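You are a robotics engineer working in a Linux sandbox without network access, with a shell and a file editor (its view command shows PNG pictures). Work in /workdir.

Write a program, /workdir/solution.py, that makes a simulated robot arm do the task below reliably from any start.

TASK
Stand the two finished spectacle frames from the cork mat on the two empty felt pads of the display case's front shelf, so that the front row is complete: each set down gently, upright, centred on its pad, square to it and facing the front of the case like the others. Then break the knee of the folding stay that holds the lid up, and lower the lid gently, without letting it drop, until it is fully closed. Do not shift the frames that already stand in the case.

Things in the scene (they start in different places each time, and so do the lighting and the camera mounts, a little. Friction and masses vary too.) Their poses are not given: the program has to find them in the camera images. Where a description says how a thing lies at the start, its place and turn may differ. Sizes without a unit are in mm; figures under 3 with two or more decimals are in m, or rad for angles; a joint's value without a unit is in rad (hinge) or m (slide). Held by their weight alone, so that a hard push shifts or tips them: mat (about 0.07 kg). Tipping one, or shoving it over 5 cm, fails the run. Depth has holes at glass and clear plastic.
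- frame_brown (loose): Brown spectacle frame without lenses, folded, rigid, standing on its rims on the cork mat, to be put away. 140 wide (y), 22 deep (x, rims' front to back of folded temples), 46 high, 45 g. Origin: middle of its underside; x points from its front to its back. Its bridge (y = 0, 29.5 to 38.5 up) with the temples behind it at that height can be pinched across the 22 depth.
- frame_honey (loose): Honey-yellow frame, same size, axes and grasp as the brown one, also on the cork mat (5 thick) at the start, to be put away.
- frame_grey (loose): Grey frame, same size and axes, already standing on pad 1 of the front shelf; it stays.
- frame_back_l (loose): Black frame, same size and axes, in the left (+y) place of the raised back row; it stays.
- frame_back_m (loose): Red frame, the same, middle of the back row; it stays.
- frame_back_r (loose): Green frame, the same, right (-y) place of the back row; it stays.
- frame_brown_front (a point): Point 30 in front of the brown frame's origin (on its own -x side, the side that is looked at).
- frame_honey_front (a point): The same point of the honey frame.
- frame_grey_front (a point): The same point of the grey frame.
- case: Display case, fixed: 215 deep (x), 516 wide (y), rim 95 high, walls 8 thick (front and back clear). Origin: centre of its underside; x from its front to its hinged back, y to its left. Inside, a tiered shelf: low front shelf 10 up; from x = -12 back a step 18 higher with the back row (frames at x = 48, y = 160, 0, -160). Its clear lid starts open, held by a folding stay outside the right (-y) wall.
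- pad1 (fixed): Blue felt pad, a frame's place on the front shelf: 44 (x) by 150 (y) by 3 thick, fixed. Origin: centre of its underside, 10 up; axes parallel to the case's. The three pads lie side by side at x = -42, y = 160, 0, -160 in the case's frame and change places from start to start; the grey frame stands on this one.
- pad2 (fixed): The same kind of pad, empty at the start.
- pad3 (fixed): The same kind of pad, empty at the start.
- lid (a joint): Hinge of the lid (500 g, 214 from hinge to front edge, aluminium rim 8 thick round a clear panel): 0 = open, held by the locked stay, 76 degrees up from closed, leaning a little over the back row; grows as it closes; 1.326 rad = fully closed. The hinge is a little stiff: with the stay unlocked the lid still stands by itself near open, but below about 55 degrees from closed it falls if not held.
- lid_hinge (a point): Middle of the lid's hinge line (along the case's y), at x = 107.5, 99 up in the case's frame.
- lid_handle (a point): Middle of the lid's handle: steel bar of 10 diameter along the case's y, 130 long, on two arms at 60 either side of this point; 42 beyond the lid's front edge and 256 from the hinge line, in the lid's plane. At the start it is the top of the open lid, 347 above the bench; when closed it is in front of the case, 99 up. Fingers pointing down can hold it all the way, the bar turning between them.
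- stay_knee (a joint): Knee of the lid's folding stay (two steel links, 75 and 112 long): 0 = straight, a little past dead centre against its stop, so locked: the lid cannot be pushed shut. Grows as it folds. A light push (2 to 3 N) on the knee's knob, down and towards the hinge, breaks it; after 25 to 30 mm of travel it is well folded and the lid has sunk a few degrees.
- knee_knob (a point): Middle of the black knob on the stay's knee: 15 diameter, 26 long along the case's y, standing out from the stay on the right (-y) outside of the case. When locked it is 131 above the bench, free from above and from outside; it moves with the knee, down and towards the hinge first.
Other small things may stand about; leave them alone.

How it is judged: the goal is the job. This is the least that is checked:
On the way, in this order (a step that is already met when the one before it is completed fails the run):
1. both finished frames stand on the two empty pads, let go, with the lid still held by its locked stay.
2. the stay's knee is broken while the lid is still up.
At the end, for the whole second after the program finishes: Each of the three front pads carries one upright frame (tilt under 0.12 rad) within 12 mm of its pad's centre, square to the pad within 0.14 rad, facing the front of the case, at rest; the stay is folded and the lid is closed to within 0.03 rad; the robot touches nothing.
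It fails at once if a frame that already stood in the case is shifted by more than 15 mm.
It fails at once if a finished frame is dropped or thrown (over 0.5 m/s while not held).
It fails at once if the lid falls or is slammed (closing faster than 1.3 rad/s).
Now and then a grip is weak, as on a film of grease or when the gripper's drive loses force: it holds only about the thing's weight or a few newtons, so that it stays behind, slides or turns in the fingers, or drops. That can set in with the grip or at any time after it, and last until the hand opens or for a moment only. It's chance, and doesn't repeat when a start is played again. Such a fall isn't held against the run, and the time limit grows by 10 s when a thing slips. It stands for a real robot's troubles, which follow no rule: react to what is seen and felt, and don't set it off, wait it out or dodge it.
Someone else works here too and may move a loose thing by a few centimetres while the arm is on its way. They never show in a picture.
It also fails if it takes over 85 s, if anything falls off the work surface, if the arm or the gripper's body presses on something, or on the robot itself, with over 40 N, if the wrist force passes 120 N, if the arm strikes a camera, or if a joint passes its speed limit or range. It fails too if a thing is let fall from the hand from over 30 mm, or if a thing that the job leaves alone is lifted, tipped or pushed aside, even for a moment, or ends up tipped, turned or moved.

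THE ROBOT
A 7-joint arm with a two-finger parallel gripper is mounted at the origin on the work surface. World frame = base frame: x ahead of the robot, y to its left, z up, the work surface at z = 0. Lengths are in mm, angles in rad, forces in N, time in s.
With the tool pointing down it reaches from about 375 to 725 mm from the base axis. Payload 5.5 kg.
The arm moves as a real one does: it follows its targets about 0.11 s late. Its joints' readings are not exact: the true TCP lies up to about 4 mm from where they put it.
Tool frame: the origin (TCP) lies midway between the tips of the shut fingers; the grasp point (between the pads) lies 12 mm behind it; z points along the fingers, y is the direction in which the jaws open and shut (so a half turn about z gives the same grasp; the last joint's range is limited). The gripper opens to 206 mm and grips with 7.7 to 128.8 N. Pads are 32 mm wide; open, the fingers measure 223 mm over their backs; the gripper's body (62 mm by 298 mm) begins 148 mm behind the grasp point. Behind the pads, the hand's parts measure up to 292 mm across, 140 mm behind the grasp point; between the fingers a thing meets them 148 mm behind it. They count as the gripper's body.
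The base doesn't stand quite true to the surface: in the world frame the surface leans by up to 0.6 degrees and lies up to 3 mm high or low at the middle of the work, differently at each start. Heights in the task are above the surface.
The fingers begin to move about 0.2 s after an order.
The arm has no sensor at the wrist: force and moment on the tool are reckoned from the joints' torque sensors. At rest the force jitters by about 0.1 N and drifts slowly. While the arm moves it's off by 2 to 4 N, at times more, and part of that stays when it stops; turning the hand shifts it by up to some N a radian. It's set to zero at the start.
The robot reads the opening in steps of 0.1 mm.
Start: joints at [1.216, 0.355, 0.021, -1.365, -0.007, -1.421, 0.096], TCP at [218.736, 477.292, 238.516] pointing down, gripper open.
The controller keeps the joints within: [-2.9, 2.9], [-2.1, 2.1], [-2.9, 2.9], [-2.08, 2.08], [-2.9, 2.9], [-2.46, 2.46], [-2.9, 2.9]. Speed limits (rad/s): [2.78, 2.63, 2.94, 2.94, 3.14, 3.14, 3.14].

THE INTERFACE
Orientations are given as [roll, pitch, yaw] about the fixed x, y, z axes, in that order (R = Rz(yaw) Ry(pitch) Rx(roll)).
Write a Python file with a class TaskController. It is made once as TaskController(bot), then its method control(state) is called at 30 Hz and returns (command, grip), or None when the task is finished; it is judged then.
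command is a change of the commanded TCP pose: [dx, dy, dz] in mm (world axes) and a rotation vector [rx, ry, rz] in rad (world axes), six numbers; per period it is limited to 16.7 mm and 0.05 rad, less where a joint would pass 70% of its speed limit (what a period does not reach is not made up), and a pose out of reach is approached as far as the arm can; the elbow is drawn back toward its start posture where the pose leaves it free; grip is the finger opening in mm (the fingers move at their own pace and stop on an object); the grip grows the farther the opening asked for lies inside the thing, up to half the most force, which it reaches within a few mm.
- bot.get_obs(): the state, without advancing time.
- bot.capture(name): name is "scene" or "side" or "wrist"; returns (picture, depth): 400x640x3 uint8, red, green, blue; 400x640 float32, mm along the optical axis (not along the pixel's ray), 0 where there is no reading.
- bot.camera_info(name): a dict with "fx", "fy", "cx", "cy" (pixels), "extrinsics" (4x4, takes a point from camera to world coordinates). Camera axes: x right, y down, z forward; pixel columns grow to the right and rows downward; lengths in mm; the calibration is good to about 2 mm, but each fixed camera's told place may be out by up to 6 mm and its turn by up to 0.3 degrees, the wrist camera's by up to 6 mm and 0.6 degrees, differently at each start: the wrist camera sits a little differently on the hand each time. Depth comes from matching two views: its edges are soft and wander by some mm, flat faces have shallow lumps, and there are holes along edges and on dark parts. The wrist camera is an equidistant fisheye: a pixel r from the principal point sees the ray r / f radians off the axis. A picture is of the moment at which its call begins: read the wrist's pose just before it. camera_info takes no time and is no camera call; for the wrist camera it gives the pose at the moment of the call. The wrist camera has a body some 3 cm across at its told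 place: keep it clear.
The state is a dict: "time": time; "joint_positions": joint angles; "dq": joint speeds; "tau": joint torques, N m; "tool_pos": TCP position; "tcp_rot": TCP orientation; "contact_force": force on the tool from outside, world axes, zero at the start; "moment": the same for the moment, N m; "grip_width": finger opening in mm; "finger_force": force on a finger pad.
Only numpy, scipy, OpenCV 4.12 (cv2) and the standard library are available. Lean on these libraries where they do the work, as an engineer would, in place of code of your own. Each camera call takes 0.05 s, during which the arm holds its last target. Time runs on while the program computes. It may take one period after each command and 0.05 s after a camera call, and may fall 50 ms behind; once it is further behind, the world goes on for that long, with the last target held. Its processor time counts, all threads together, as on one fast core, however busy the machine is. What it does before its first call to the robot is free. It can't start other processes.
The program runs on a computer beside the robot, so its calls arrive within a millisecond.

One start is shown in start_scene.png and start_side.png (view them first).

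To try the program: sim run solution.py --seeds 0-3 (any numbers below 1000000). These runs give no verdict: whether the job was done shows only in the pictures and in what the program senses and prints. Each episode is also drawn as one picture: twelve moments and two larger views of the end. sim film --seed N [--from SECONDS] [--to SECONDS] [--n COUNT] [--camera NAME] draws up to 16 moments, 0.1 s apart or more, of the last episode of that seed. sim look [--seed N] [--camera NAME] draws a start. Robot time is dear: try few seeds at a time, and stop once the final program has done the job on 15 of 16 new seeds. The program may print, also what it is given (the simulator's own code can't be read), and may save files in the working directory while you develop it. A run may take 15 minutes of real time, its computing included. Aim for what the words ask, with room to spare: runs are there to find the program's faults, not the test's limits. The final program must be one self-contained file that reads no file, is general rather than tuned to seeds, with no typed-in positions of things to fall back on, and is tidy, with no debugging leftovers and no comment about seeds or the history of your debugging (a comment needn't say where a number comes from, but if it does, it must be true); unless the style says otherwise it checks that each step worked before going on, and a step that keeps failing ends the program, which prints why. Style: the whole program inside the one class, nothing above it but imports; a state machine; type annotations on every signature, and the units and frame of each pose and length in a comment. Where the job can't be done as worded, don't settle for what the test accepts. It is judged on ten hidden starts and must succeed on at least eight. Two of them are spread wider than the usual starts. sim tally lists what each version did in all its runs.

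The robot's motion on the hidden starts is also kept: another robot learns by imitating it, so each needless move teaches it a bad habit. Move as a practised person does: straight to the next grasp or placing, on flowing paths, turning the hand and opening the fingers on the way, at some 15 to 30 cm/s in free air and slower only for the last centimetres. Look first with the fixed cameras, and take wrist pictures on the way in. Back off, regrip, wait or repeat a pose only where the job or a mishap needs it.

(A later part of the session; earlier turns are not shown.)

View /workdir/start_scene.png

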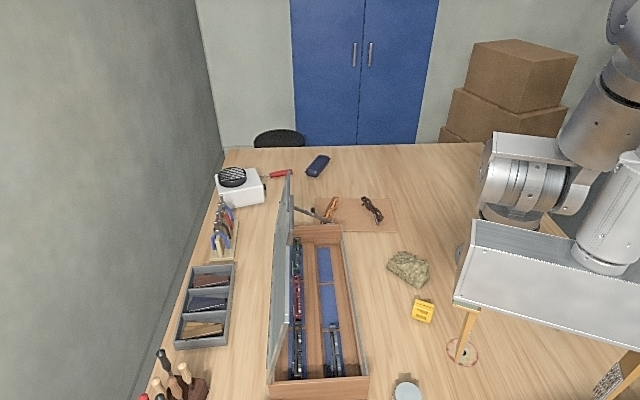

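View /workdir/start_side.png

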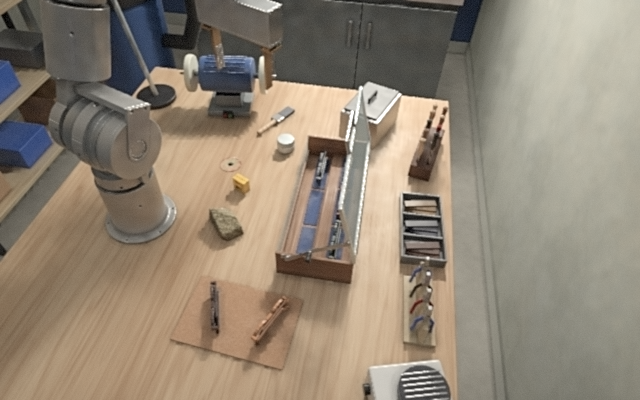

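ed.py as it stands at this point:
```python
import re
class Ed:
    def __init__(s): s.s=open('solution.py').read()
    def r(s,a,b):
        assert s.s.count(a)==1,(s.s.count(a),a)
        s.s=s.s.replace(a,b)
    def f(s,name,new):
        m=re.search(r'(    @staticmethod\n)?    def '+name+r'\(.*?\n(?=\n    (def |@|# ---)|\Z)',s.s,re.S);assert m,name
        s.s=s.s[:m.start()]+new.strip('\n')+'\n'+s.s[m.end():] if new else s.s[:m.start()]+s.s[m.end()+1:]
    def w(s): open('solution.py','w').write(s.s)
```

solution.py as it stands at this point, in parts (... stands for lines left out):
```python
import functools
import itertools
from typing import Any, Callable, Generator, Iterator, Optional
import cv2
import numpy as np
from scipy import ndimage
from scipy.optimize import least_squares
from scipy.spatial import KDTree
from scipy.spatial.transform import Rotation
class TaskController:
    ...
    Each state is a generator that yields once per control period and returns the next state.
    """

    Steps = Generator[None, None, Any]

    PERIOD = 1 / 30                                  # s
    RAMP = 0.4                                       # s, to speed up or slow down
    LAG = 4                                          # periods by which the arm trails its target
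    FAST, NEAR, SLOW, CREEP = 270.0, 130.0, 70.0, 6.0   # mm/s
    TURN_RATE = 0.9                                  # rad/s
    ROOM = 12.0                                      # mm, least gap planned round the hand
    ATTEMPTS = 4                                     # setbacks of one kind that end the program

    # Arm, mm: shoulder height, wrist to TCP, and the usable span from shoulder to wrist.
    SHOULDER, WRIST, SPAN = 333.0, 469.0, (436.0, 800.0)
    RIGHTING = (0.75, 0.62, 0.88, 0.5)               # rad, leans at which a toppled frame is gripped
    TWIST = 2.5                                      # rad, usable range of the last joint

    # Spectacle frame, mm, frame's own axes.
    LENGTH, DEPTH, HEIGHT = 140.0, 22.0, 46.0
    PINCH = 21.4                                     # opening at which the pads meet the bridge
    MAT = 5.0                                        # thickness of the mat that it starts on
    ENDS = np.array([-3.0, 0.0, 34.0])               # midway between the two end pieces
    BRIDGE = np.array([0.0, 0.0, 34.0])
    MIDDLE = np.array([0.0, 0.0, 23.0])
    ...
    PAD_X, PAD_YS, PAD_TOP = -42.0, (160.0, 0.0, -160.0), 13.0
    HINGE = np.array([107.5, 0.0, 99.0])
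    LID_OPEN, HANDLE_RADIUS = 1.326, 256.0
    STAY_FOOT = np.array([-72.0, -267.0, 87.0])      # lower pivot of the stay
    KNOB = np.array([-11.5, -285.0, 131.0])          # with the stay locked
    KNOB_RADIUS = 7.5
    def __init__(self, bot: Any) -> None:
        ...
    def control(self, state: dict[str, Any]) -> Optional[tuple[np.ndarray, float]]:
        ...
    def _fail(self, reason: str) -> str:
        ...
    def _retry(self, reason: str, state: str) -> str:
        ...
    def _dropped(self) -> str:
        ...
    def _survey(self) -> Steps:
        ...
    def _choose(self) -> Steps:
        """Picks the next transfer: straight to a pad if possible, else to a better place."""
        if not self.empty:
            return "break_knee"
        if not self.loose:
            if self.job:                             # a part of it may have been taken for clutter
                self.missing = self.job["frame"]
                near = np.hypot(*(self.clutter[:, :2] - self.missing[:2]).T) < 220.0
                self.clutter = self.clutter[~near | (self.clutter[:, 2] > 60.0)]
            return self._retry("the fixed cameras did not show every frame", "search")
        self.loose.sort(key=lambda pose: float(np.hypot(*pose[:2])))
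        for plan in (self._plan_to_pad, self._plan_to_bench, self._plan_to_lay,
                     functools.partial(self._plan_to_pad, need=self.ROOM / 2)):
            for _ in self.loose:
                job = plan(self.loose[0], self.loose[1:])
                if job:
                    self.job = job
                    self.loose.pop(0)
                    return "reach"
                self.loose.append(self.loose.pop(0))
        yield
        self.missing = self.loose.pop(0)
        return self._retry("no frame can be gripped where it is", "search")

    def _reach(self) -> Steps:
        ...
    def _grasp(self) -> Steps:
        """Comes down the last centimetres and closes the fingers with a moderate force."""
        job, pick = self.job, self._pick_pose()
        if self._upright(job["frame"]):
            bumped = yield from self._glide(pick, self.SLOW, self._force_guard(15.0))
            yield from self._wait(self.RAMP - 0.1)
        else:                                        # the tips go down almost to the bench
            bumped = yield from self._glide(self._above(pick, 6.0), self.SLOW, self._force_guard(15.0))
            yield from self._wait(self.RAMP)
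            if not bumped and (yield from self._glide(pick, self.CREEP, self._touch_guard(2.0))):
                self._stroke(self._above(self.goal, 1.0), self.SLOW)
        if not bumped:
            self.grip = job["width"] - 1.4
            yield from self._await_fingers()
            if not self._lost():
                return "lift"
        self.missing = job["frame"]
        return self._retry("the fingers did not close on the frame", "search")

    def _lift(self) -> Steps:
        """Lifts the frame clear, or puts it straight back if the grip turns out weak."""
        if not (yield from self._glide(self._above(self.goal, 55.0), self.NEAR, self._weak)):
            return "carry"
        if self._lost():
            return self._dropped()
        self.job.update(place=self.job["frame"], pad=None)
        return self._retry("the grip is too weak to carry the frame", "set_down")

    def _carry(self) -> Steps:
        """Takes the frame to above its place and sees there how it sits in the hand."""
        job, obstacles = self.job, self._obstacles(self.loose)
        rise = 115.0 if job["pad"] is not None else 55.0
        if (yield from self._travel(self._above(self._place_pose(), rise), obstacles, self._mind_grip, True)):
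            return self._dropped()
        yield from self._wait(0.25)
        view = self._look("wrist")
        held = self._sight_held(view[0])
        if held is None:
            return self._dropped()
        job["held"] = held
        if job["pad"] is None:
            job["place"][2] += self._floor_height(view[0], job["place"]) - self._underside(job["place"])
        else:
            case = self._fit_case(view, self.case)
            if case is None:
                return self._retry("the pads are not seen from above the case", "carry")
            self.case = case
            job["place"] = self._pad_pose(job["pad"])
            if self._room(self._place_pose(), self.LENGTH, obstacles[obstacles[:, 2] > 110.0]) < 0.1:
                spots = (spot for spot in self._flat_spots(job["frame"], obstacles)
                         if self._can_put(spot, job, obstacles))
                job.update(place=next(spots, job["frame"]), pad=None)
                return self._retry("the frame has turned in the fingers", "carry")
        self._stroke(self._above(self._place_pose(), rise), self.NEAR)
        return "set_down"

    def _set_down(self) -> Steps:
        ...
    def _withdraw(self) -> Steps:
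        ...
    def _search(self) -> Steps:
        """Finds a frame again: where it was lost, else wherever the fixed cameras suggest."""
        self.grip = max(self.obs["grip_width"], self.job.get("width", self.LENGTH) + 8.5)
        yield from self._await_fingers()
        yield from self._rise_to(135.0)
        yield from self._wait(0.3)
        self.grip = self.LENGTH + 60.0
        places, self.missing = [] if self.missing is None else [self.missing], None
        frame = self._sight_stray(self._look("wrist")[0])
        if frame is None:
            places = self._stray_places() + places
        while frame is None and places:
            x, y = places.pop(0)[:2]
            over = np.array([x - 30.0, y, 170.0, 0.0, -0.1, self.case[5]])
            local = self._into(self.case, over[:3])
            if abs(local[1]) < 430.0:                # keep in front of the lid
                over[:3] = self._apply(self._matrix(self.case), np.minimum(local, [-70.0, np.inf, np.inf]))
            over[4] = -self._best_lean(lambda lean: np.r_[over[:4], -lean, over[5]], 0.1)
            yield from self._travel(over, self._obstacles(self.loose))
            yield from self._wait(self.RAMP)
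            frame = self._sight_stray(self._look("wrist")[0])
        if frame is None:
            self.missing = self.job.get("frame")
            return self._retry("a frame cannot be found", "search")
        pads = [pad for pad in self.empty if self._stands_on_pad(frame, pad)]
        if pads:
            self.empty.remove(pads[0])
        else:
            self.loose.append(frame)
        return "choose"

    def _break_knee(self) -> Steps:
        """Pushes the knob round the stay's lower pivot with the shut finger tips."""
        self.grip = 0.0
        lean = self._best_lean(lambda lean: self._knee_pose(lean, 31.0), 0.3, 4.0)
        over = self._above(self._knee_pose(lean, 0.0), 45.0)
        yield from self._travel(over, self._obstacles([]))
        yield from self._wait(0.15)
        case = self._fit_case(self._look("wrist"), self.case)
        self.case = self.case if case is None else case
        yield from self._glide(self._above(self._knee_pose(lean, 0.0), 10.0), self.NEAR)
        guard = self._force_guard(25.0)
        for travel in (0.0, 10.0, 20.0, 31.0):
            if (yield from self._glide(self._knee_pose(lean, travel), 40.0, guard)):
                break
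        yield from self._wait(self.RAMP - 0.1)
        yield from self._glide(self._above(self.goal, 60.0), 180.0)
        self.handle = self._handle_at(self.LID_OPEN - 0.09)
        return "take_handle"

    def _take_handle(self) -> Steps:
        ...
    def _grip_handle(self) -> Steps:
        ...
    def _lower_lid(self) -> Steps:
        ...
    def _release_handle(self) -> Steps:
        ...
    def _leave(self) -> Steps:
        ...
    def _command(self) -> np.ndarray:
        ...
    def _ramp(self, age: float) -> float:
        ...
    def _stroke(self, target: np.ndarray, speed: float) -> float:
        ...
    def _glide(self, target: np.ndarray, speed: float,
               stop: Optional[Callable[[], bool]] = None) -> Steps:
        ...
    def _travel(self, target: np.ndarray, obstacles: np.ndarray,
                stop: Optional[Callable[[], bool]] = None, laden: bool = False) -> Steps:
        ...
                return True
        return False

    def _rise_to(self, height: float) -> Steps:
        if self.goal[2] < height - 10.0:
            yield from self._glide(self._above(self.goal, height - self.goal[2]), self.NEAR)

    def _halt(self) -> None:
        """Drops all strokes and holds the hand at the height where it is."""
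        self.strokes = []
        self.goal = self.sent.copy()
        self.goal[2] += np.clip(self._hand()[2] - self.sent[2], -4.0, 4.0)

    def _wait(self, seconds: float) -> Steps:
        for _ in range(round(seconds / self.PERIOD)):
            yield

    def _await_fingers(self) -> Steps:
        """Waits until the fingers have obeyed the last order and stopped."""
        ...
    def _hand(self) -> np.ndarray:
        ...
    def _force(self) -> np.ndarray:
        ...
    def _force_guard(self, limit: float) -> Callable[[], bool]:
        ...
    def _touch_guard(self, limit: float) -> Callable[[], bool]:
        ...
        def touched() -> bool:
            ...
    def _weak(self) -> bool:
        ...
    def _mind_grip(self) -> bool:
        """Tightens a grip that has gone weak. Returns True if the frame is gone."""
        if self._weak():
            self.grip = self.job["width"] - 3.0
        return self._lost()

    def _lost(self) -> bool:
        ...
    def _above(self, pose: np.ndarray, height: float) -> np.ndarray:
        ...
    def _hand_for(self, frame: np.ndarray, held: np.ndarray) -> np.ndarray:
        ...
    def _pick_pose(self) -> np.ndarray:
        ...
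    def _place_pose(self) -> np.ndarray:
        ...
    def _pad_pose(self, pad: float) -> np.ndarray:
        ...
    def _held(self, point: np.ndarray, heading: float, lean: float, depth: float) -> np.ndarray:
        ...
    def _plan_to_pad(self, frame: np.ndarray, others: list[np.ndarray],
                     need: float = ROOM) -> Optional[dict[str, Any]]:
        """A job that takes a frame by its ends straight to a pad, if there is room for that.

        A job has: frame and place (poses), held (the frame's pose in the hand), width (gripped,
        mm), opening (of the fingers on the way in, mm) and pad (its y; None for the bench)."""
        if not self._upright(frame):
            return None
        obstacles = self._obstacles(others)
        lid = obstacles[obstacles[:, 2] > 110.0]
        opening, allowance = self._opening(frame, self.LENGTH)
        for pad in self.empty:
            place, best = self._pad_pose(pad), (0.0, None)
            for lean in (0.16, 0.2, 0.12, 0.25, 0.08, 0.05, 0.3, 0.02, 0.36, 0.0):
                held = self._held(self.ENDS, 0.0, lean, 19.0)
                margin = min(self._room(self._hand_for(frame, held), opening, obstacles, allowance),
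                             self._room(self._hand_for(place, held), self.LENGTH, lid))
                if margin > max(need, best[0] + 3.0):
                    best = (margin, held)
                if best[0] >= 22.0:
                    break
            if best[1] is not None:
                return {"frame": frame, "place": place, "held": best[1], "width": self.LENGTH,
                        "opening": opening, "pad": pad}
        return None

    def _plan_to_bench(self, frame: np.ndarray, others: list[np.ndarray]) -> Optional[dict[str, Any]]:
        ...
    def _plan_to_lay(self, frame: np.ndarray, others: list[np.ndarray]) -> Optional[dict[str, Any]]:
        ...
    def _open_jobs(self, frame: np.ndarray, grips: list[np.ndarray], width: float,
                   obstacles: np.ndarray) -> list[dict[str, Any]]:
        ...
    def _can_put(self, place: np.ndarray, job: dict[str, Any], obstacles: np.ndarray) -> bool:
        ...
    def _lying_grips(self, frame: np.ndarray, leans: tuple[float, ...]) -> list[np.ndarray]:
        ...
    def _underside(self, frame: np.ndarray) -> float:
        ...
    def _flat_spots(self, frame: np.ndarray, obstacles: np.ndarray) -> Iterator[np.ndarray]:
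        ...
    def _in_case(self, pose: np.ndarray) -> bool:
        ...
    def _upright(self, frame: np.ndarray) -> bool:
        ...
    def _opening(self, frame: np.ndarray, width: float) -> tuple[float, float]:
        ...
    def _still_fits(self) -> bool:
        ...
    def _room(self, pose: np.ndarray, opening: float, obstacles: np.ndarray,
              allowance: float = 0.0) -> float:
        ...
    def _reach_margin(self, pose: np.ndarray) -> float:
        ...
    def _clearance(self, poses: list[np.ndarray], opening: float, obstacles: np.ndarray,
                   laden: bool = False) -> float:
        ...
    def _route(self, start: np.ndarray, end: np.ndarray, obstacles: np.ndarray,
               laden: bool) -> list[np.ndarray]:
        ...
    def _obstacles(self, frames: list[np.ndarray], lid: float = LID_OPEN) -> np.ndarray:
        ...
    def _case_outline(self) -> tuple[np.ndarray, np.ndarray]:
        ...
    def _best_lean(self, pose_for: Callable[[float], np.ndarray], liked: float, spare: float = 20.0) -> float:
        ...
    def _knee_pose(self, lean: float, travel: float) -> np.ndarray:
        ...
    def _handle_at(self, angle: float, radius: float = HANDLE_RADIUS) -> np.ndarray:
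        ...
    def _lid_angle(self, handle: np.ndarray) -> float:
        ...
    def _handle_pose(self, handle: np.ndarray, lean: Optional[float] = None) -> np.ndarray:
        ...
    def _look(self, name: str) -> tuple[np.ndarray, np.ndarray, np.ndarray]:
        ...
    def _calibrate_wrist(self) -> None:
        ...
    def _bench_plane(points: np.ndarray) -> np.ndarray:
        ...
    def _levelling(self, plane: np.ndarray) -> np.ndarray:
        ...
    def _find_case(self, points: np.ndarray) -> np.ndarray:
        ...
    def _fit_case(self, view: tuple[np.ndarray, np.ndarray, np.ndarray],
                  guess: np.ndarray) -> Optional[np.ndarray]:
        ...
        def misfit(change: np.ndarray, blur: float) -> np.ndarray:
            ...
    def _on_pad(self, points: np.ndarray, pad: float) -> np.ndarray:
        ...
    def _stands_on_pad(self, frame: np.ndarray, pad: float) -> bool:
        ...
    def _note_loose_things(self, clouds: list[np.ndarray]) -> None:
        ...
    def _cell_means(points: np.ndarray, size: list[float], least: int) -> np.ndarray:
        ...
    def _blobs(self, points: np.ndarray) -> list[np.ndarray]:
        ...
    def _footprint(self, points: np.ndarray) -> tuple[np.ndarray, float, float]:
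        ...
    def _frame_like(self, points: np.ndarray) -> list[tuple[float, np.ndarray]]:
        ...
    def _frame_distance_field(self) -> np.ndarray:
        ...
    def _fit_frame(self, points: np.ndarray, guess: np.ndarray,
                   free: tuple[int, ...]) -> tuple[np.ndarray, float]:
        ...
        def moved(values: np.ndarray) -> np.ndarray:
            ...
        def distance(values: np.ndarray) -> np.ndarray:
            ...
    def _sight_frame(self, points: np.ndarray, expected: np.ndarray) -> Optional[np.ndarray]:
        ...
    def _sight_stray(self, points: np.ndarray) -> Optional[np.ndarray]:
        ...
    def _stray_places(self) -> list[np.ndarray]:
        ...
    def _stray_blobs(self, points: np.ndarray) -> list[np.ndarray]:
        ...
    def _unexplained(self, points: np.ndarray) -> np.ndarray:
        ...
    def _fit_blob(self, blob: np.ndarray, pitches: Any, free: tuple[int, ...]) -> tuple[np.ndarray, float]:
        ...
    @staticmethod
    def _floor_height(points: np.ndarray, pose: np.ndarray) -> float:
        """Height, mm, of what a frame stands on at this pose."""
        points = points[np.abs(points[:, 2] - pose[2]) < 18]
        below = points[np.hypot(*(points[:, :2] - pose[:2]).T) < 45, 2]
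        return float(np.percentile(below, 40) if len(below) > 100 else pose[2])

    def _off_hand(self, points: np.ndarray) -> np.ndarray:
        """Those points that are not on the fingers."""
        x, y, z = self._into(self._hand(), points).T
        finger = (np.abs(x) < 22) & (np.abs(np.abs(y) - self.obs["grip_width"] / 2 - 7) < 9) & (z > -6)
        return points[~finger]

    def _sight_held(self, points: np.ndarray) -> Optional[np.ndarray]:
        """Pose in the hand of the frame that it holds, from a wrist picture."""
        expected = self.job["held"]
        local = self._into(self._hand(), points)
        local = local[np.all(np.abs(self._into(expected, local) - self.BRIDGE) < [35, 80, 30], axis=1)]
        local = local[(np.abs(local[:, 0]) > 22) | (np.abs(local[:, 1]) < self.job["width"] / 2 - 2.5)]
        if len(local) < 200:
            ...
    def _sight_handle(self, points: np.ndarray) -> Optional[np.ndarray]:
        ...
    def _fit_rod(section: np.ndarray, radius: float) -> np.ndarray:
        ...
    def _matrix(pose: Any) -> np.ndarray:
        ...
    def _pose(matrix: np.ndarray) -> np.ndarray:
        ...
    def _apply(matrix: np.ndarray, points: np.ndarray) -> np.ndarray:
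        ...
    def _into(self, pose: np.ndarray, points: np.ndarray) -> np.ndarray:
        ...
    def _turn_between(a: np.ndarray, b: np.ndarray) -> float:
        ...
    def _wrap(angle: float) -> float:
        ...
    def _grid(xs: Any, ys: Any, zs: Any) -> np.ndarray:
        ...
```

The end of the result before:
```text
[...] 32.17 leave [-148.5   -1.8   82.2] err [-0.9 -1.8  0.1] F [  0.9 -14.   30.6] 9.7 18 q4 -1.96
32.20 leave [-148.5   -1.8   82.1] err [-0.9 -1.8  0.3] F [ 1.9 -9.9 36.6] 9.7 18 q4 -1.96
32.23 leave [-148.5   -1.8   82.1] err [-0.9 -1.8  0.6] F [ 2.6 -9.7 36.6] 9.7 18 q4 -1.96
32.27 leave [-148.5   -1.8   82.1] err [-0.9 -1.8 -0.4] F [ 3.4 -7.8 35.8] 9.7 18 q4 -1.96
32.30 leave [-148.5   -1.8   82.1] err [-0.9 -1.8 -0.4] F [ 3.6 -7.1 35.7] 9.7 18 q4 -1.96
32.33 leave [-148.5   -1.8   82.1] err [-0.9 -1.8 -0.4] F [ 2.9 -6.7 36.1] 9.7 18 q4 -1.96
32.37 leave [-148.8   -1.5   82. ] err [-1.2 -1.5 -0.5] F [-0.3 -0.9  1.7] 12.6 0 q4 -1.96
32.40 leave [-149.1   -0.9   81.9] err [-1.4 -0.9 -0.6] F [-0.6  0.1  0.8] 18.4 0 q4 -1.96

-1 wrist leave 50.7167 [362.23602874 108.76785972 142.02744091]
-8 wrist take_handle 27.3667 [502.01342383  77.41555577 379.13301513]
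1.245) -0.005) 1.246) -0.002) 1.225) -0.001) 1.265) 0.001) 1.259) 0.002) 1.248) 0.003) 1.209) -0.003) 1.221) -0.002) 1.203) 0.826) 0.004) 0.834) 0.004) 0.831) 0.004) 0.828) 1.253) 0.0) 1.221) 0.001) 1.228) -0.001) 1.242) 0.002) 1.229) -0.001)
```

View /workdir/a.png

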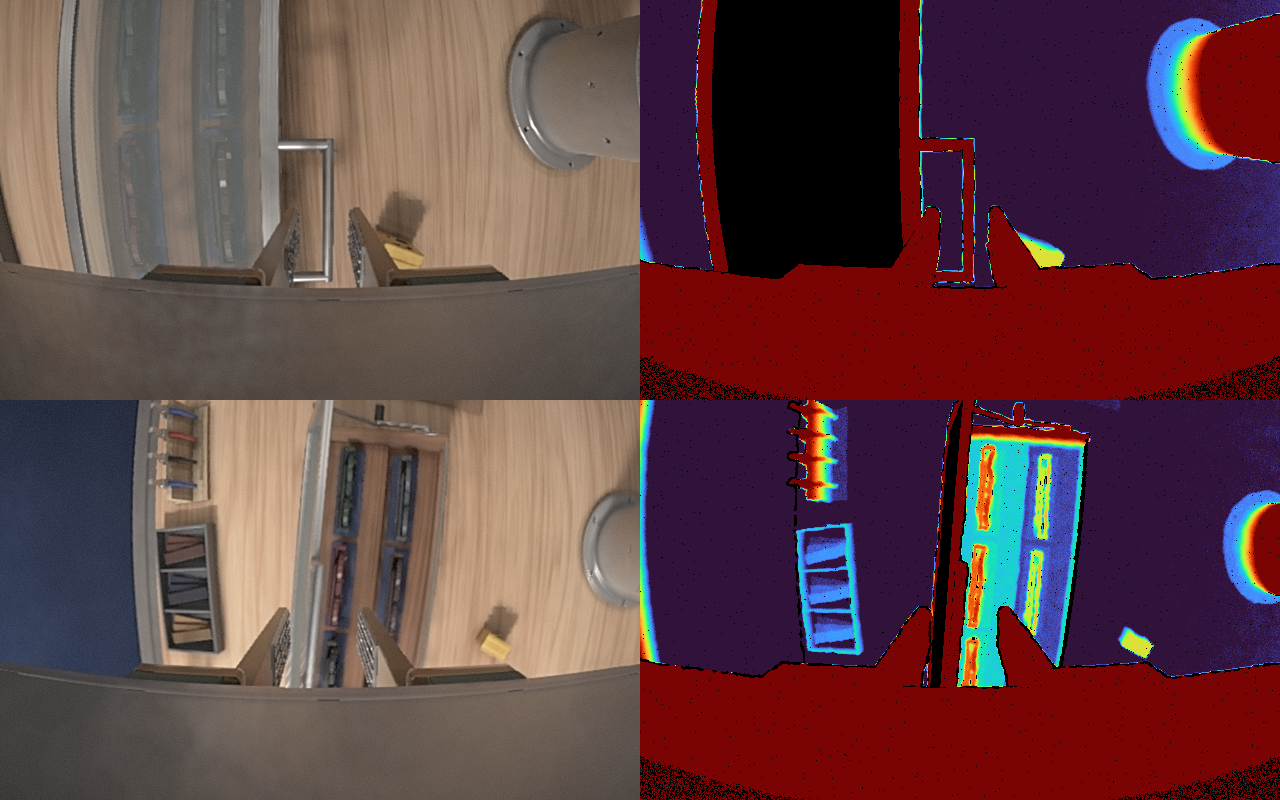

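```bash
cd /workdir; python3 - <<'E'
from ed import Ed
e=Ed()
e.f('_off_hand','''
    def _off_hand(self, points: np.ndarray) -> np.ndarray:
        """Those points that are not on the fingers or the gripper's body."""
        x, y, z = self._into(self._hand(), points).T
        finger = (np.abs(x) < 22) & (np.abs(np.abs(y) - self.obs["grip_width"] / 2 - 7) < 10) & (z > -6)
        body = (np.abs(x) < 75) & (np.abs(y) < 160) & (z > 125)
        return points[~(finger | body)]
''')
e.r("    LAG = 4                                          # periods by which the arm trails its target\n","")
e.f('_lift','''
    def _lift(self) -> Steps:
        """Lifts the frame clear, or puts it straight back if the grip turns out weak."""
        job, clear = self.job, self._above(self.goal, 55.0)
        if not (yield from self._glide(clear, self.NEAR, self._weak)):
            return "carry"
        yield from self._wait(0.3)                   # empty fingers need this long to close up
        if self._lost():
            return self._dropped()
        if not self._weak():
            self.grip = job["width"] - self.TIGHT
            yield from self._glide(clear, self.NEAR)
            return "carry"
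        job.update(held=self._sight_held(self._look("wrist")[0]), place=job["frame"], pad=None)
        return self._retry("the grip is too weak to carry the frame", "set_down")
''')
e.r("""        held = self._sight_held(view[0])
        if held is None:
            return self._dropped()
        job["held"] = held
""","""        if self._lost():
            return self._dropped()
        job["held"] = self._sight_held(view[0])
""")
e.f('_sight_held','''
    def _sight_held(self, points: np.ndarray) -> np.ndarray:
        """Pose in the hand of the frame that it holds; the last known one if it is not made out."""
        known = self.job["held"]
        local = self._into(self._hand(), points)
        local = local[np.all(np.abs(self._into(known, local) - self.BRIDGE) < [35, 80, 30], axis=1)]
        local = local[(np.abs(local[:, 0]) > 22) | (np.abs(local[:, 1]) < self.job["width"] / 2 - 2.5)]
        for sunk in (0.0, 10.0, 18.0) if len(local) > 200 else ():
            held, share = self._fit_frame(local, known - [0, 0, sunk, 0, 0, 0], (0, 1, 2, 3, 4, 5))
            if share > 0.65:
                return held
        return known
''')
e.r("""job["width"] - 1.4""","""job["width"] - self.FIRM""")
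e.r("""self.job["width"] - 3.0""","""self.job["width"] - self.TIGHT""")
e.r("""    ROOM = 12.0 ""","""    FIRM, TIGHT = 1.4, 3.0                           # mm of squeeze: about 30 N, and all there is
    ROOM = 12.0 """)
e.r("""        self.grip = self.LENGTH + 60.0
        places,""","""        places,""")
e.r("""            x, y = places.pop(0)[:2]
""","""            self.grip = self.LENGTH + 60.0           # out of the camera's way
            x, y = places.pop(0)[:2]
""")
e.r("""key=lambda pose: float(np.hypot(*pose[:2])))""","""key=lambda pose: (not self._in_case(pose), np.hypot(*pose[:2])))""")
e.r("for _ in self.loose:","for _ in range(len(self.loose)):")
e.r("""            place, best = self._pad_pose(pad), (0.0, None)
""","""            place, best = self._pad_pose(pad), (0.0, None)
            if any(np.all(np.abs(self._into(place, other[:3])[:2]) < [60, 150]) for other in others):
                continue
""")
e.r("""        yield from self._wait(0.15)
        case = self._fit_case(self._look("wrist"), self.case)
        self.case = self.case if case is None else case
        yield from self._glide(self._above(self._knee_pose(lean, 0.0), 10.0), self.NEAR)
""","""        yield from self._glide(self._above(self._knee_pose(lean, 0.0), 10.0), self.NEAR)
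        while self.obs["grip_width"] > 12.0 and self.obs["finger_force"] < 3.0:
            yield
""")
e.r("over = self._above(self._knee_pose(lean, 0.0), 45.0)","over = self._above(self._knee_pose(lean, 0.0), 55.0)")
e.f('_halt','''
    def _halt(self) -> None:
        """Drops all strokes and holds the hand a hair above where it is, to ease any contact."""
        self.strokes = []
        self.goal = self.sent.copy()
        self.goal[2] += np.clip(self._hand()[2] - self.sent[2], -4.0, 4.0) + 0.25
''')
e.r("""    RIGHTING = (0.75, 0.62, 0.88, 0.5)               # rad, leans at which a toppled frame is gripped
    TWIST = 2.5                                      # rad, usable range of the last joint
""","""    TWIST = 2.5                                      # rad, usable range of the last joint
    RIGHTING = (0.75, 0.62, 0.88, 0.5)               # rad, leans for gripping a toppled frame
""")
e.w()
E
awk 'length>108{print FILENAME": "FNR": "$0}' solution.py; sed -n '/def _held/,$p' solution.py | head -c 29500
```

```text
solution.py: 178:         yield from self._travel(self._above(self._pick_pose(), 100.0), self._obstacles(self.loose + [job["frame"]]))
solution.py: 246:         if (yield from self._travel(self._above(self._place_pose(), rise), obstacles, self._mind_grip, True)):
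solution.py: 630:             if job and self._open_jobs(place, self._lying_grips(place, self.RIGHTING), self.LENGTH, obstacles):
solution.py: 643:         return self._room(self._hand_for(place, job["held"]), job["width"] + 24.0, obstacles) > self.ROOM + 8.0
solution.py: 671:         spots = spots[(np.abs(np.hypot(*spots[:, :2].T) - 550.0) < 130.0) & ((x < -150.0) | (np.abs(y) > 300.0))]
solution.py: 694:         return self._room(self._pick_pose(), opening, self._obstacles(self.loose), allowance) > self.ROOM / 2
solution.py: 776:         body = [self._grid(xs, (-258, -250, 250, 258), (35, 65, 95)), self._grid((-107.5, -99.5), ys, (95,)),
solution.py: 786:     def _best_lean(self, pose_for: Callable[[float], np.ndarray], liked: float, spare: float = 20.0) -> float:
solution.py: 1050:                 for blob in self._stray_blobs(points[np.hypot(*(points[:, :2] - self._hand()[:2]).T) < 330])]
solution.py: 1072:         floor = np.where(inside, np.where(x > -16, 30.0, 12.0), np.median(bench) + 2.0 if len(bench) else 2.0)
solution.py: 1177:         return float((Rotation.from_euler("xyz", a[3:]).inv() * Rotation.from_euler("xyz", b[3:])).magnitude())
    def _held(self, point: np.ndarray, heading: float, lean: float, depth: float) -> np.ndarray:
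        """Pose in the hand of a frame gripped at `point` (frame's axes), `depth` mm up the pads."""
        hand = self._matrix(np.r_[point, 0.0, -lean, heading]) @ self._matrix([0, 0, -depth, 0, 0, 0])
        return self._pose(np.linalg.inv(hand))

    def _plan_to_pad(self, frame: np.ndarray, others: list[np.ndarray],
                     need: float = ROOM) -> Optional[dict[str, Any]]:
        """A job that takes a frame by its ends straight to a pad, if there is room for that.

        A job has: frame and place (poses), held (the frame's pose in the hand), width (gripped,
        mm), opening (of the fingers on the way in, mm) and pad (its y; None for the bench)."""
        if not self._upright(frame):
            return None
        obstacles = self._obstacles(others)
        lid = obstacles[obstacles[:, 2] > 110.0]
        opening, allowance = self._opening(frame, self.LENGTH)
        for pad in self.empty:
            place, best = self._pad_pose(pad), (0.0, None)
            if any(np.all(np.abs(self._into(place, other[:3])[:2]) < [60, 150]) for other in others):
                continue
            for lean in (0.16, 0.2, 0.12, 0.25, 0.08, 0.05, 0.3, 0.02, 0.36, 0.0):
                held = self._held(self.ENDS, 0.0, lean, 19.0)
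                margin = min(self._room(self._hand_for(frame, held), opening, obstacles, allowance),
                             self._room(self._hand_for(place, held), self.LENGTH, lid))
                if margin > max(need, best[0] + 3.0):
                    best = (margin, held)
                if best[0] >= 22.0:
                    break
            if best[1] is not None:
                return {"frame": frame, "place": place, "held": best[1], "width": self.LENGTH,
                        "opening": opening, "pad": pad}
        return None

    def _plan_to_bench(self, frame: np.ndarray, others: list[np.ndarray]) -> Optional[dict[str, Any]]:
        """A job that stands a frame on a clear, flat spot from which it can go to a pad."""
        obstacles = self._obstacles(others)
        if self._upright(frame):
            grips = [self._held(self.BRIDGE, heading, lean, 14.0)
                     for lean in (0.0, 0.25, -0.25) for heading in (-np.pi / 2, np.pi / 2)]
            jobs = self._open_jobs(frame, grips, self.PINCH, obstacles)
        else:
            jobs = self._open_jobs(frame, self._lying_grips(frame, self.RIGHTING), self.LENGTH, obstacles)
        for place in self._flat_spots(frame, obstacles) if jobs else []:
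            job = next((job for job in jobs if self._can_put(place, job, obstacles)), None)
            if job and self._plan_to_pad(place, others, self.ROOM + 8.0):
                return {**job, "place": place}
        return None

    def _plan_to_lay(self, frame: np.ndarray, others: list[np.ndarray]) -> Optional[dict[str, Any]]:
        """A job that moves a toppled frame to where the hand can lean enough to stand it up."""
        obstacles = self._obstacles(others)
        jobs = self._open_jobs(frame, self._lying_grips(frame, (0.0, 0.15, -0.15, 0.3, -0.3, 0.5, -0.5)),
                               self.LENGTH, obstacles)
        pitch = 1.56 if self._matrix(frame)[2, 0] < 0.0 else -1.56       # on its back or on its face
        for spot in self._flat_spots(frame, obstacles) if jobs and not self._upright(frame) else []:
            if abs(np.sin(spot[5] - np.arctan2(spot[1], spot[0]))) < 0.93:   # lengthwise to the robot
                continue
            place = self._pose(self._matrix(spot + [0, 0, self.DEPTH / 2, 0, pitch, 0])
                               @ self._matrix([*-self.MIDDLE, 0, 0, 0]))
            job = next((job for job in jobs if self._can_put(place, job, obstacles)), None)
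            if job and self._open_jobs(place, self._lying_grips(place, self.RIGHTING), self.LENGTH, obstacles):
                return {**job, "place": place}
        return None

    def _open_jobs(self, frame: np.ndarray, grips: list[np.ndarray], width: float,
                   obstacles: np.ndarray) -> list[dict[str, Any]]:
        """Jobs, as yet without a place, for those grips (poses in the hand) that have room."""
        opening, allowance = self._opening(frame, width)
        return [{"frame": frame, "held": held, "width": width, "opening": opening, "pad": None}
                for held in grips
                if self._room(self._hand_for(frame, held), opening, obstacles, allowance) > self.ROOM]

    def _can_put(self, place: np.ndarray, job: dict[str, Any], obstacles: np.ndarray) -> bool:
        return self._room(self._hand_for(place, job["held"]), job["width"] + 24.0, obstacles) > self.ROOM + 8.0

    def _lying_grips(self, frame: np.ndarray, leans: tuple[float, ...]) -> list[np.ndarray]:
        """End grips (poses in the hand) of a toppled frame, the hand leaning towards the frame's top."""
        matrix = self._matrix(frame)
        ends = self._apply(matrix, self.ENDS)
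        lowest = max(ends[2] - 11.0, self._underside(frame) + 3.0)       # of the finger tips
        grips = []
        for lean, side in itertools.product(leans, (1.0, -1.0)):
            jaws = side * matrix[:3, 1]
            pose = np.r_[ends, 0.0, 0.0, np.arctan2(-jaws[0], jaws[1])]
            pose[4] = lean * np.sign(self._matrix(pose)[:3, 0] @ matrix[:3, 2])
            pose[3] = np.arcsin(jaws[2])
            across = self._matrix(pose)[:3, 0]
            pose[:2] += 17.0 * np.clip(across[2], -0.7, 0.7) * across[:2]
            pose[2] = lowest + 16.0 * abs(across[2])
            grips.append(self._pose(np.linalg.inv(self._matrix(pose)) @ matrix))
        return grips

    def _underside(self, frame: np.ndarray) -> float:
        """Height of a frame's lowest point, mm."""
        return float(self._apply(self._matrix(frame), self.outline)[:, 2].min() - 0.5)

    def _flat_spots(self, frame: np.ndarray, obstacles: np.ndarray) -> Iterator[np.ndarray]:
        """Poses near a frame's at which it could stand clear of everything, the handiest first."""
        yaws = self.case[5] + np.arange(-5, 7) * np.pi / 6
        spots = self._grid(*[frame[axis] + np.arange(-240, 241, 30) for axis in (0, 1)], yaws)
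        x, y, _ = self._into(self.case, spots).T
        spots = spots[(np.abs(np.hypot(*spots[:, :2].T) - 550.0) < 130.0) & ((x < -150.0) | (np.abs(y) > 300.0))]
        effort = np.hypot(*(spots[:, :2] - frame[:2]).T) + 70.0 * np.abs(spots[:, 2] - self.case[5])
        for x, y, yaw in spots[np.argsort(effort)]:
            spot = np.array([x, y, 0.0, 0.0, 0.0, yaw])
            if np.any(np.all(np.abs(self._into(spot, obstacles)) < [45, 110, 100], axis=1)):
                continue
            under = self.floor[np.all(np.abs(self._into(spot, self.floor)[:, :2]) < [30, 84], axis=1), 2]
            if len(under) > 35 and np.ptp(np.percentile(under, (4, 96))) < 2.8:
                spot[2] = np.median(under) + self.case[2]
                yield spot

    def _in_case(self, pose: np.ndarray) -> bool:
        return bool(np.all(np.abs(self._into(self.case, pose[:3])[:2]) < [107.5, 258.0]))

    def _upright(self, frame: np.ndarray) -> bool:
        return bool(self._matrix(frame)[2, 2] > 0.95)

    def _opening(self, frame: np.ndarray, width: float) -> tuple[float, float]:
        """Finger opening for a grip `width` wide, and the room that may be forgone there, mm."""
        return (width + 8.5, self.ROOM - 1.0) if self._in_case(frame) else (width + 30.0, 0.0)

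    def _still_fits(self) -> bool:
        opening, allowance = self._opening(self.job["frame"], self.job["width"])
        return self._room(self._pick_pose(), opening, self._obstacles(self.loose), allowance) > self.ROOM / 2

    def _room(self, pose: np.ndarray, opening: float, obstacles: np.ndarray,
              allowance: float = 0.0) -> float:
        """Least margin, mm, to the obstacles or the arm's limits on the way down to a hand pose."""
        reach = self._reach_margin(pose)
        if reach < 0.0:
            return reach
        poses = [self._above(pose, height) for height in (0.0, 30.0, 60.0, 90.0)]
        return min(reach + self.ROOM, self._clearance(poses, opening, obstacles) + allowance)

    def _reach_margin(self, pose: np.ndarray) -> float:
        """How far, mm, the wrist is inside the arm's span at a hand pose; negative if outside."""
        wrist = pose[:3] + self.WRIST * self._matrix(pose)[:3, 2]
        if abs(pose[5] - np.arctan2(wrist[1], wrist[0])) > self.TWIST:
            return -100.0
        span = float(np.linalg.norm(wrist - [0.0, 0.0, self.SHOULDER]))
        return min(span - self.SPAN[0], self.SPAN[1] - span)

    def _clearance(self, poses: list[np.ndarray], opening: float, obstacles: np.ndarray,
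                   laden: bool = False) -> float:
        """Least gap, mm and at most 40, from the hand at these poses to obstacle points or the bench."""
        boxes = [([0, opening / 2 + 5.5, 76], [16, 5.5, 76]),      # centre, half size; hand frame
                 ([0, opening / 2 + 21, 156], [27, 22, 5]),        # finger's carriage
                 ([0, 0, 222], [31, 149, 63]),                     # body
                 ([70, 0, 256], [16, 16, 16]),                     # camera
                 ([0, 0, 340], [40, 40, 60]), ([0, 0, 470], [100, 100, 70])]   # wrist
        if laden:
            boxes.append(([0, 0, 8], [18, 70, 26] if opening > 100.0 else [70, 16, 26]))
        centres, halves = np.array(boxes, np.float32).transpose(1, 0, 2)[:, :, None]
        least = 40.0
        for pose in poses:
            up = self._matrix(pose)[2, :3]
            least = min(least, pose[2] + float(np.min(centres[1:6] @ up - halves[1:6] @ np.abs(up))) - 20.0)
            local = self._into(pose, obstacles)
            local[:, 1] = np.abs(local[:, 1])
            local = local[(local[:, 2] > -60) & (np.abs(local[:, 0]) < 130) & (local[:, 1] < 190)]
            if len(local):
                gap = np.maximum(np.abs(local - centres) - halves, 0.0)
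                least = min(least, float(np.sqrt(np.einsum("bnk,bnk->bn", gap, gap).min())))
        return least

    def _route(self, start: np.ndarray, end: np.ndarray, obstacles: np.ndarray,
               laden: bool) -> list[np.ndarray]:
        """The shortest clear way between two hand poses: straight, or by one point in between."""
        opening = max(self.grip, self.obs["grip_width"])
        case = self._matrix(self.case)
        forward, top = -case[:3, 0], max(start[2], end[2])
        ways = [[end]]
        for share, out, up in itertools.product((0.15, 0.4, 0.65, 0.9), (0, 50, 110), (0, 45, 100)):
            via = start + share * (end - start)
            via[:3] += out * forward
            via[2] = top + up
            ways.append([via, end])
        ways.sort(key=lambda way: np.linalg.norm(np.diff([start] + way, axis=0)[:, :3], axis=1).sum())
        need = min(22.0, self._clearance([start, end], opening, obstacles, laden) - 3.0)
        best = (-np.inf, ways[0])
        for way in ways:
            margin = np.inf
            for a, b in zip([start] + way, way):
                count = 2 + int(np.linalg.norm((b - a) * [1, 1, 1, 150, 150, 150]) / 25.0)
                for pose in np.linspace(a, b, count)[1:]:
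                    if margin > best[0]:
                        margin = min(margin, self._clearance([pose], opening, obstacles, laden),
                                     self._reach_margin(pose) + need + 5.0)
            if margin >= need:
                return way
            best = max(best, (margin, way), key=lambda entry: entry[0])
        return best[1]

    def _obstacles(self, frames: list[np.ndarray], lid: float = LID_OPEN) -> np.ndarray:
        """Points of the case with its lid at an angle, of the clutter and of the given frames."""
        body, flap = self.case_points
        flap = self._apply(self._matrix(np.r_[self.HINGE, 0.0, lid, 0.0]), flap)
        parts = [self._apply(self._matrix(self.case), np.vstack([body, flap])), self.clutter]
        block = self._grid((-11, 11), np.linspace(-70, 70, 11), (20, 44))
        frames = frames + [self._pad_pose(y) for y in self.PAD_YS if y not in self.empty]
        return np.vstack(parts + [self._apply(self._matrix(pose), block) for pose in frames])

    def _case_outline(self) -> tuple[np.ndarray, np.ndarray]:
        """Points on the case (case frame) and on its shut lid (from the hinge, case axes), mm."""
        xs, ys = np.linspace(-107.5, 107.5, 19), np.linspace(-258, 258, 36)
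        body = [self._grid(xs, (-258, -250, 250, 258), (35, 65, 95)), self._grid((-107.5, -99.5), ys, (95,)),
                self._grid((-107.5,), ys, (35, 65)), self._grid((37,), ys, (77,)),
                np.linspace(self.STAY_FOOT + [0, -4, 4], [self.KNOB[0], -268, self.KNOB[2] + 4], 7),
                np.linspace([self.KNOB[0], -268, self.KNOB[2] + 4], [87, -268, 190], 11),
                self.KNOB + self._grid((-7, 7), (-13, 0), (-7, 7))]
        flap = [self._grid(np.linspace(-214, 0, 19), (-258, 258), (-4, 4)),
                self._grid((-214, -170, -120), ys, (-4,)),
                self._grid((-261, -235), np.linspace(-65, 65, 10), (-5, 5))]
        return np.vstack(body), np.vstack(flap)

    def _best_lean(self, pose_for: Callable[[float], np.ndarray], liked: float, spare: float = 20.0) -> float:
        """The lean nearest to `liked`, rad, that leaves the arm `spare` mm of reach."""
        leans = sorted(np.arange(-0.4, 0.6, 0.02), key=lambda lean: abs(lean - liked))
< truncated lines 231-245 >
....case, handle) - self.HINGE
        return float(np.arctan2(spoke[2], -spoke[0]))

    def _handle_pose(self, handle: np.ndarray, lean: Optional[float] = None) -> np.ndarray:
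        """Hand pose with the jaws across the handle, leaning as suits the arm at that lid angle."""
        if lean is None:
            lean = float(np.interp(self._lid_angle(handle), (0.0, self.LID_OPEN), self.leans))
        pose = np.r_[handle, lean, 0.0, self.case[5] - np.pi / 2]
        pose[:3] -= 19.0 * self._matrix(pose)[:3, 2]
        return pose

    # ---------------------------------------------------------------- vision

    def _look(self, name: str) -> tuple[np.ndarray, np.ndarray, np.ndarray]:
        """Takes a picture. Returns its points, their blueness (-1 to 1) and the camera's place."""
        self.obs = self.bot.get_obs()
        info = self.bot.camera_info(name)
        picture, depth = self.bot.capture(name)
        camera = self.bench @ info["extrinsics"] @ (self.wrist_fix if name == "wrist" else np.eye(4))
        if name not in self.rays:
            rows, columns = np.indices(depth.shape, np.float32).reshape(2, -1)
            x, y = (columns - info["cx"]) / info["fx"], (rows - info["cy"]) / info["fy"]
            off_axis = np.hypot(x, y) + 1e-6
            scale = np.tan(off_axis) / off_axis if name == "wrist" else 1.0
            self.rays[name] = np.column_stack([x * scale, y * scale, np.ones_like(x)]).astype(np.float32)
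        # Depth is smeared across edges: drop the pixels whose neighbours lie far apart.
        kernel = np.ones((3, 3), np.uint8)
        step = cv2.dilate(depth, kernel) - cv2.erode(np.where(depth > 0, depth, 1e4), kernel)
        keep = np.flatnonzero((depth > 0) & (depth < 1900) & (step < 9.0 * depth / info["fx"]))
        points = self._apply(camera, self.rays[name].take(keep, 0) * depth.take(keep)[:, None])
        red, blue = (picture[..., channel].take(keep).astype(np.float32) for channel in (0, 2))
        return points, (blue - red) / (blue + red + 1.0), camera[:3, 3]

    def _calibrate_wrist(self) -> None:
        """Corrects the wrist camera's mount from where it sees the hand's own faces."""
        told = self.bot.camera_info("wrist")["extrinsics"]
        seen = self._look("wrist")[0]
        hand, half = self._hand(), self.obs["grip_width"] / 2
        points = self._into(hand, seen)                                  # hand frame from here on
        points = points[(np.abs(points[:, 0]) < 45) & (points[:, 2] > -20)]
        x, y, z = points.T
        side = points[(np.abs(z - 190) < 15) & (np.abs(y) < 90)]         # the body's face, x = 31
        dy, _, x_face = np.linalg.lstsq(np.c_[side[:, 1:] - [0, 190], np.ones(len(side))],
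                                        side[:, 0], rcond=None)[0]
        offsets = []
        for sign in (1.0, -1.0):
            finger = points[(np.abs(sign * y - half) < 10) & (np.abs(x - x_face + 31) < 9) & (z < 50)]
            y_pad = np.median(finger[finger[:, 2] > 10, 1])
            tip = np.percentile(finger[np.abs(finger[:, 1] - y_pad) < 1.5, 2], 2)
            offsets.append([x_face - 31.0, y_pad - sign * half, tip - 7.0])
        error = self._matrix(np.r_[np.mean(offsets, axis=0), 0.0, 0.0, -dy])
        mount = np.linalg.inv(self._matrix(hand)) @ self.bench @ told
        self.wrist_fix = np.linalg.inv(error @ mount) @ mount

    @staticmethod
    def _bench_plane(points: np.ndarray) -> np.ndarray:
        """Slopes along x and y, and height at the origin (mm), of the work surface."""
        near = points[::9]
        near = near[(np.abs(near[:, 2]) < 30) & (np.hypot(near[:, 0] - 500, near[:, 1]) < 550)]
        terms, on = np.c_[near[:, :2], np.ones(len(near))], np.ones(len(near), bool)
        for tolerance in (10.0, 6.0, 4.0, 3.0, 3.0):
            plane = np.linalg.lstsq(terms[on], near[on, 2], rcond=None)[0]
            on = np.abs(terms @ plane - near[:, 2]) < tolerance
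        return plane

    def _levelling(self, plane: np.ndarray) -> np.ndarray:
        return np.linalg.inv(self._matrix([0.0, 0.0, plane[2], plane[1], -plane[0], 0.0]))

    def _find_case(self, points: np.ndarray) -> np.ndarray:
        """Rough pose of the case: where its end walls and its open lid's edge match a plan view."""
        cell, corner = 8.0, np.array([100.0, -700.0])                    # mm
        layers = []
        for low, high, outline in ((55, 90, self._grid(np.linspace(-100, 100, 26), (-254, 254), (0,))),
                                   (280, 315, self._grid((56,), np.linspace(-250, 250, 40), (0,)))):
            band = points[(points[:, 2] > low) & (points[:, 2] < high), :2] - corner
            counts = np.histogram2d(*band.T, bins=(125, 175), range=((0, 1000), (0, 1400)))[0]
            layers.append((cv2.GaussianBlur(np.float32(counts > 1), (0, 0), 1.0), outline))
        best = (-1.0, np.zeros(6))
        for yaw in np.arange(-0.6, 0.61, 0.03):
            score = 0.0
            for layer, outline in layers:
                cells = np.rint(Rotation.from_euler("z", yaw).apply(outline) / cell).astype(int) + 35
                kernel = np.zeros((71, 71), np.float32)
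                kernel[cells[:, 0], cells[:, 1]] = 1.0
                score = score + cv2.filter2D(layer, -1, kernel, borderType=cv2.BORDER_CONSTANT)
            peak = np.array(np.unravel_index(score.argmax(), score.shape))
            if score.max() > best[0]:
                best = (score.max(), np.r_[corner + cell * (peak + 0.5), 0.0, 0.0, 0.0, yaw])
        return best[1]

    def _fit_case(self, view: tuple[np.ndarray, np.ndarray, np.ndarray],
                  guess: np.ndarray) -> Optional[np.ndarray]:
        """Pose of the case from its end walls and the outlines of the blue front pads."""
        local, blue, eye = self._into(guess, view[0]), view[1], self._into(guess, view[2])
        x, y, z = local.T
        front = (np.abs(x - self.PAD_X) < 45) & (np.abs(y) < 250)
        pads = z[front & (blue > 0.05) & (z < 34)]
        if len(pads) < 150:
            return None
        walls = y[(np.abs(np.abs(y) - 254) < 22) & (np.abs(x + 20) < 60) & (np.abs(z - 60) < 22)]
        shelf = np.flatnonzero(front & (np.abs(z - np.median(pads) + 1.0) < 9))
        if len(walls) < 30:
            return None
        middle = 254.0 * np.sign(walls)
        shift = np.median(walls - middle - 4.0 * np.sign(eye[1] - middle))
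        shelf = shelf[::1 + len(shelf) // 5000]
        x, y, z = local[shelf].astype(float).T
        wood, felt = np.percentile(blue[shelf], (15, 90))
        is_felt = np.clip((blue[shelf] - (wood + felt) / 2) / (felt - wood) * 2 + 0.5, 0.0, 1.0)

        def misfit(change: np.ndarray, blur: float) -> np.ndarray:
            along, across = y - change[1] - change[2] * x, x - change[0] + change[2] * y
            along = np.abs(along - 160.0 * np.clip(np.round(along / 160.0), -1, 1))
            outside = np.maximum(np.abs(across - self.PAD_X) - 22.0, along - 75.0)
            return 0.5 - 0.5 * np.tanh(outside / blur) - is_felt

        change = np.array([0.0, shift, 0.0])
        for blur in (5.0, 1.5):
            fit = least_squares(misfit, change, args=(blur,), x_scale=(1, 1, 0.005), max_nfev=7)
            change = fit.x
        if np.mean(np.abs(fit.fun)) > 0.2:
            return None
        nearest = np.argsort(np.abs(y - eye[1]) + 1e3 * (is_felt < 0.9))[:np.sum(is_felt > 0.9) // 2]
        height = np.median(z[nearest]) - self.PAD_TOP
        return self._pose(self._matrix(guess) @ self._matrix([*change[:2], height, 0, 0, change[2]]))

    def _on_pad(self, points: np.ndarray, pad: float) -> np.ndarray:
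        """Those points that lie where a frame on that pad has its upper half."""
        local = self._into(self.case, points) - [self.PAD_X, pad, 48.0]
        return points[np.all(np.abs(local) < [25.0, 60.0, 16.0], axis=1)]

    def _stands_on_pad(self, frame: np.ndarray, pad: float) -> bool:
        off = self._into(self.case, frame[:3])[:2] - [self.PAD_X, pad]
        return bool(np.hypot(*off) < 9.0 and self._turn_between(frame, self.case) < 0.11)

    def _note_loose_things(self, clouds: list[np.ndarray]) -> None:
        """Sorts what is outside the case into floor, loose frames and clutter; best view first."""
        self.loose, rest, found = [], [], []
        flat = clouds[0][(np.abs(clouds[0][:, 2]) < 14) & (np.hypot(*clouds[0][:, :2].T) < 800)]
        self.floor = self._cell_means(flat, [14.0, 14.0, 1e3], 6)
        for rank, points in enumerate(clouds):
            points = points[(points[:, 2] > 14) & (points[:, 2] < 220)]
            radius = np.hypot(points[:, 0], points[:, 1])
            x, y, z = self._into(self.case, points).T
            on_case = (np.abs(x) < 125) & (y < 275) & (y > np.where(z > 70, -310, -275))
            points = points[(radius > 220) & (radius < 950) & ~on_case]
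            rest.append(points)
            found += [(misfit + 0.3 * rank, pose) for misfit, pose in self._frame_like(points)]
        for _, pose in sorted(found, key=lambda entry: entry[0]):
            if all(np.hypot(*(pose - known)[:2]) > 60.0 for known in self.loose):
                self.loose.append(pose)
        self.loose = self.loose[:len(self.empty)]
        points = np.vstack(rest)
        for pose in self.loose:
            points = points[np.any(np.abs(self._into(pose, points)[:, :2]) > [38.0, 95.0], axis=1)]
        self.clutter = self._cell_means(points, [12.0, 12.0, 12.0], 3)

    @staticmethod
    def _cell_means(points: np.ndarray, size: list[float], least: int) -> np.ndarray:
        """The mean point of each grid cell (`size` in mm) that holds at least `least` points."""
        cells = np.rint(points / size).astype(np.int64) @ [1 << 20, 1 << 10, 1]
        _, member, counts = np.unique(cells, return_inverse=True, return_counts=True)
        sums = np.column_stack([np.bincount(member, points[:, axis]) for axis in range(3)])
        return (sums / counts[:, None])[counts >= least]

    def _blobs(self, points: np.ndarray) -> list[np.ndarray]:
        """Splits points into groups that hang together in plan view."""
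        if not len(points):
            return []
        cells = ((points[:, :2] - points[:, :2].min(axis=0)) / 4.0).astype(int)
        plan = np.zeros(cells.max(axis=0) + 1, np.uint8)
        plan[cells[:, 0], cells[:, 1]] = 1
        labels = cv2.connectedComponents(cv2.dilate(plan, np.ones((3, 3), np.uint8)))[1]
        labels = labels[cells[:, 0], cells[:, 1]]
        return [points[labels == label] for label in np.flatnonzero(np.bincount(labels) > 40)]

    def _footprint(self, points: np.ndarray) -> tuple[np.ndarray, float, float]:
        """Plan-view pose (y along its length, x away from the case's front), length and width."""
        centre, (a, b), degrees = cv2.minAreaRect(np.ascontiguousarray(points[:, :2], np.float32))
        yaw = np.radians(degrees) + (np.pi / 2 if a > b else 0.0)
        yaw = self.case[5] + self._wrap(2 * (yaw - self.case[5])) / 2
        return np.array([*centre, 0.0, 0.0, 0.0, yaw]), max(a, b), min(a, b)

    def _frame_like(self, points: np.ndarray) -> list[tuple[float, np.ndarray]]:
        """Misfit (0 to 1) and rough pose of each thing that may be a standing, partly hidden frame."""
        found = []
        for blob in self._blobs(points):
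            top = np.percentile(blob[:, 2], 97)
            pose, length, width = self._footprint(blob[blob[:, 2] > top - 18.0])
            misfit = max((length - self.LENGTH) / 30, (self.LENGTH - length) / 75,
                         abs(width - self.DEPTH) / 18, abs(top - 47) / 11)
            if misfit < 1.0:
                found.append((misfit, pose + [0, 0, self.MAT, 0, 0, 0]))
        return found

    def _frame_distance_field(self) -> np.ndarray:
        """Signed distance to a frame's surface on a 1 mm grid that starts at (-30, -90, -20)."""
        x, y, z = np.ogrid[-30:31, -90:91, -20:67]
        side = np.abs(y)
        outer = (np.abs(side - 36) / 27.6) ** 2.3 + (np.abs(z - 23) / 22.8) ** 2.3 <= 1
        inner = (np.abs(side - 36) / 22.6) ** 2.3 + (np.abs(z - 23) / 17.8) ** 2.3 <= 1
        level = (z >= 30) & (z <= 38)
        solid = (np.abs(x + 7) <= 3) & (outer & ~inner | (side <= 10) & level)
        solid = solid | (np.abs(x + 3.5) <= 7) & (side >= 64) & (side <= 69) & level
        for x_temple, sign in ((2.5, -1), (8.5, 1)):
            drop = np.maximum(sign * y - 39, 0) * 1.15
            solid = solid | (np.abs(x - x_temple) <= 2) & (side <= 67) & (np.abs(z - 35 + drop) <= 3.5)
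        return np.where(solid, 0.5 - ndimage.distance_transform_edt(solid),
                        ndimage.distance_transform_edt(~solid) - 0.5).astype(np.float32)

    def _fit_frame(self, points: np.ndarray, guess: np.ndarray,
                   free: tuple[int, ...]) -> tuple[np.ndarray, float]:
        """Fits the frame's shape to points, varying the `free` pose terms about its end pieces.

        Returns the pose and the share of the points that lie on the shape."""
        local = (self._into(guess, points[::1 + len(points) // 500]) - self.ENDS).astype(float)

        def moved(values: np.ndarray) -> np.ndarray:
            change = np.zeros(6)
            change[list(free)] = values
            return self._matrix(change + np.r_[self.ENDS, 0, 0, 0]) @ self._matrix([*-self.ENDS, 0, 0, 0])

        def distance(values: np.ndarray) -> np.ndarray:
            change = moved(values)
            cells = (local + self.ENDS - change[:3, 3]) @ change[:3, :3] + [30, 90, 20]
            return ndimage.map_coordinates(self.shape, cells.T, float, order=1, mode="nearest")

        fit = least_squares(distance, np.zeros(len(free)), loss="soft_l1", f_scale=0.7, max_nfev=14,
                            x_scale=np.array([3, 3, 3, 0.05, 0.15, 0.05])[list(free)], ftol=1e-3)
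        return self._pose(self._matrix(guess) @ moved(fit.x)), float(np.mean(np.abs(fit.fun) < 1.2))

    def _sight_frame(self, points: np.ndarray, expected: np.ndarray) -> Optional[np.ndarray]:
        """Pose of the frame that is at or near an expected pose, from a wrist picture."""
        middle = self._apply(self._matrix(expected), self.MIDDLE)
        points = points[(np.abs(points[:, 0] - middle[0]) < 150) & (np.abs(points[:, 1] - middle[1]) < 150)]
        if not self._upright(expected):
            frame = self._sight_stray(points)
            return frame if frame is not None and np.hypot(*(frame - expected)[:2]) < 75.0 else None
        floor = self._floor_height(points, expected)
        points = self._unexplained(points[(points[:, 2] > floor + 26) & (points[:, 2] < floor + 56)])
        fits = [self._fit_blob(blob, (0.0,), (0, 1, 2, 5)) for blob in self._blobs(points)]
        fits = [fit for fit in fits if fit[1] > 0.65 and np.hypot(*(fit[0] - expected)[:2]) < 75.0]
        return min(fits, key=lambda fit: np.hypot(*(fit[0] - expected)[:2]))[0] if fits else None

    def _sight_stray(self, points: np.ndarray) -> Optional[np.nda
```

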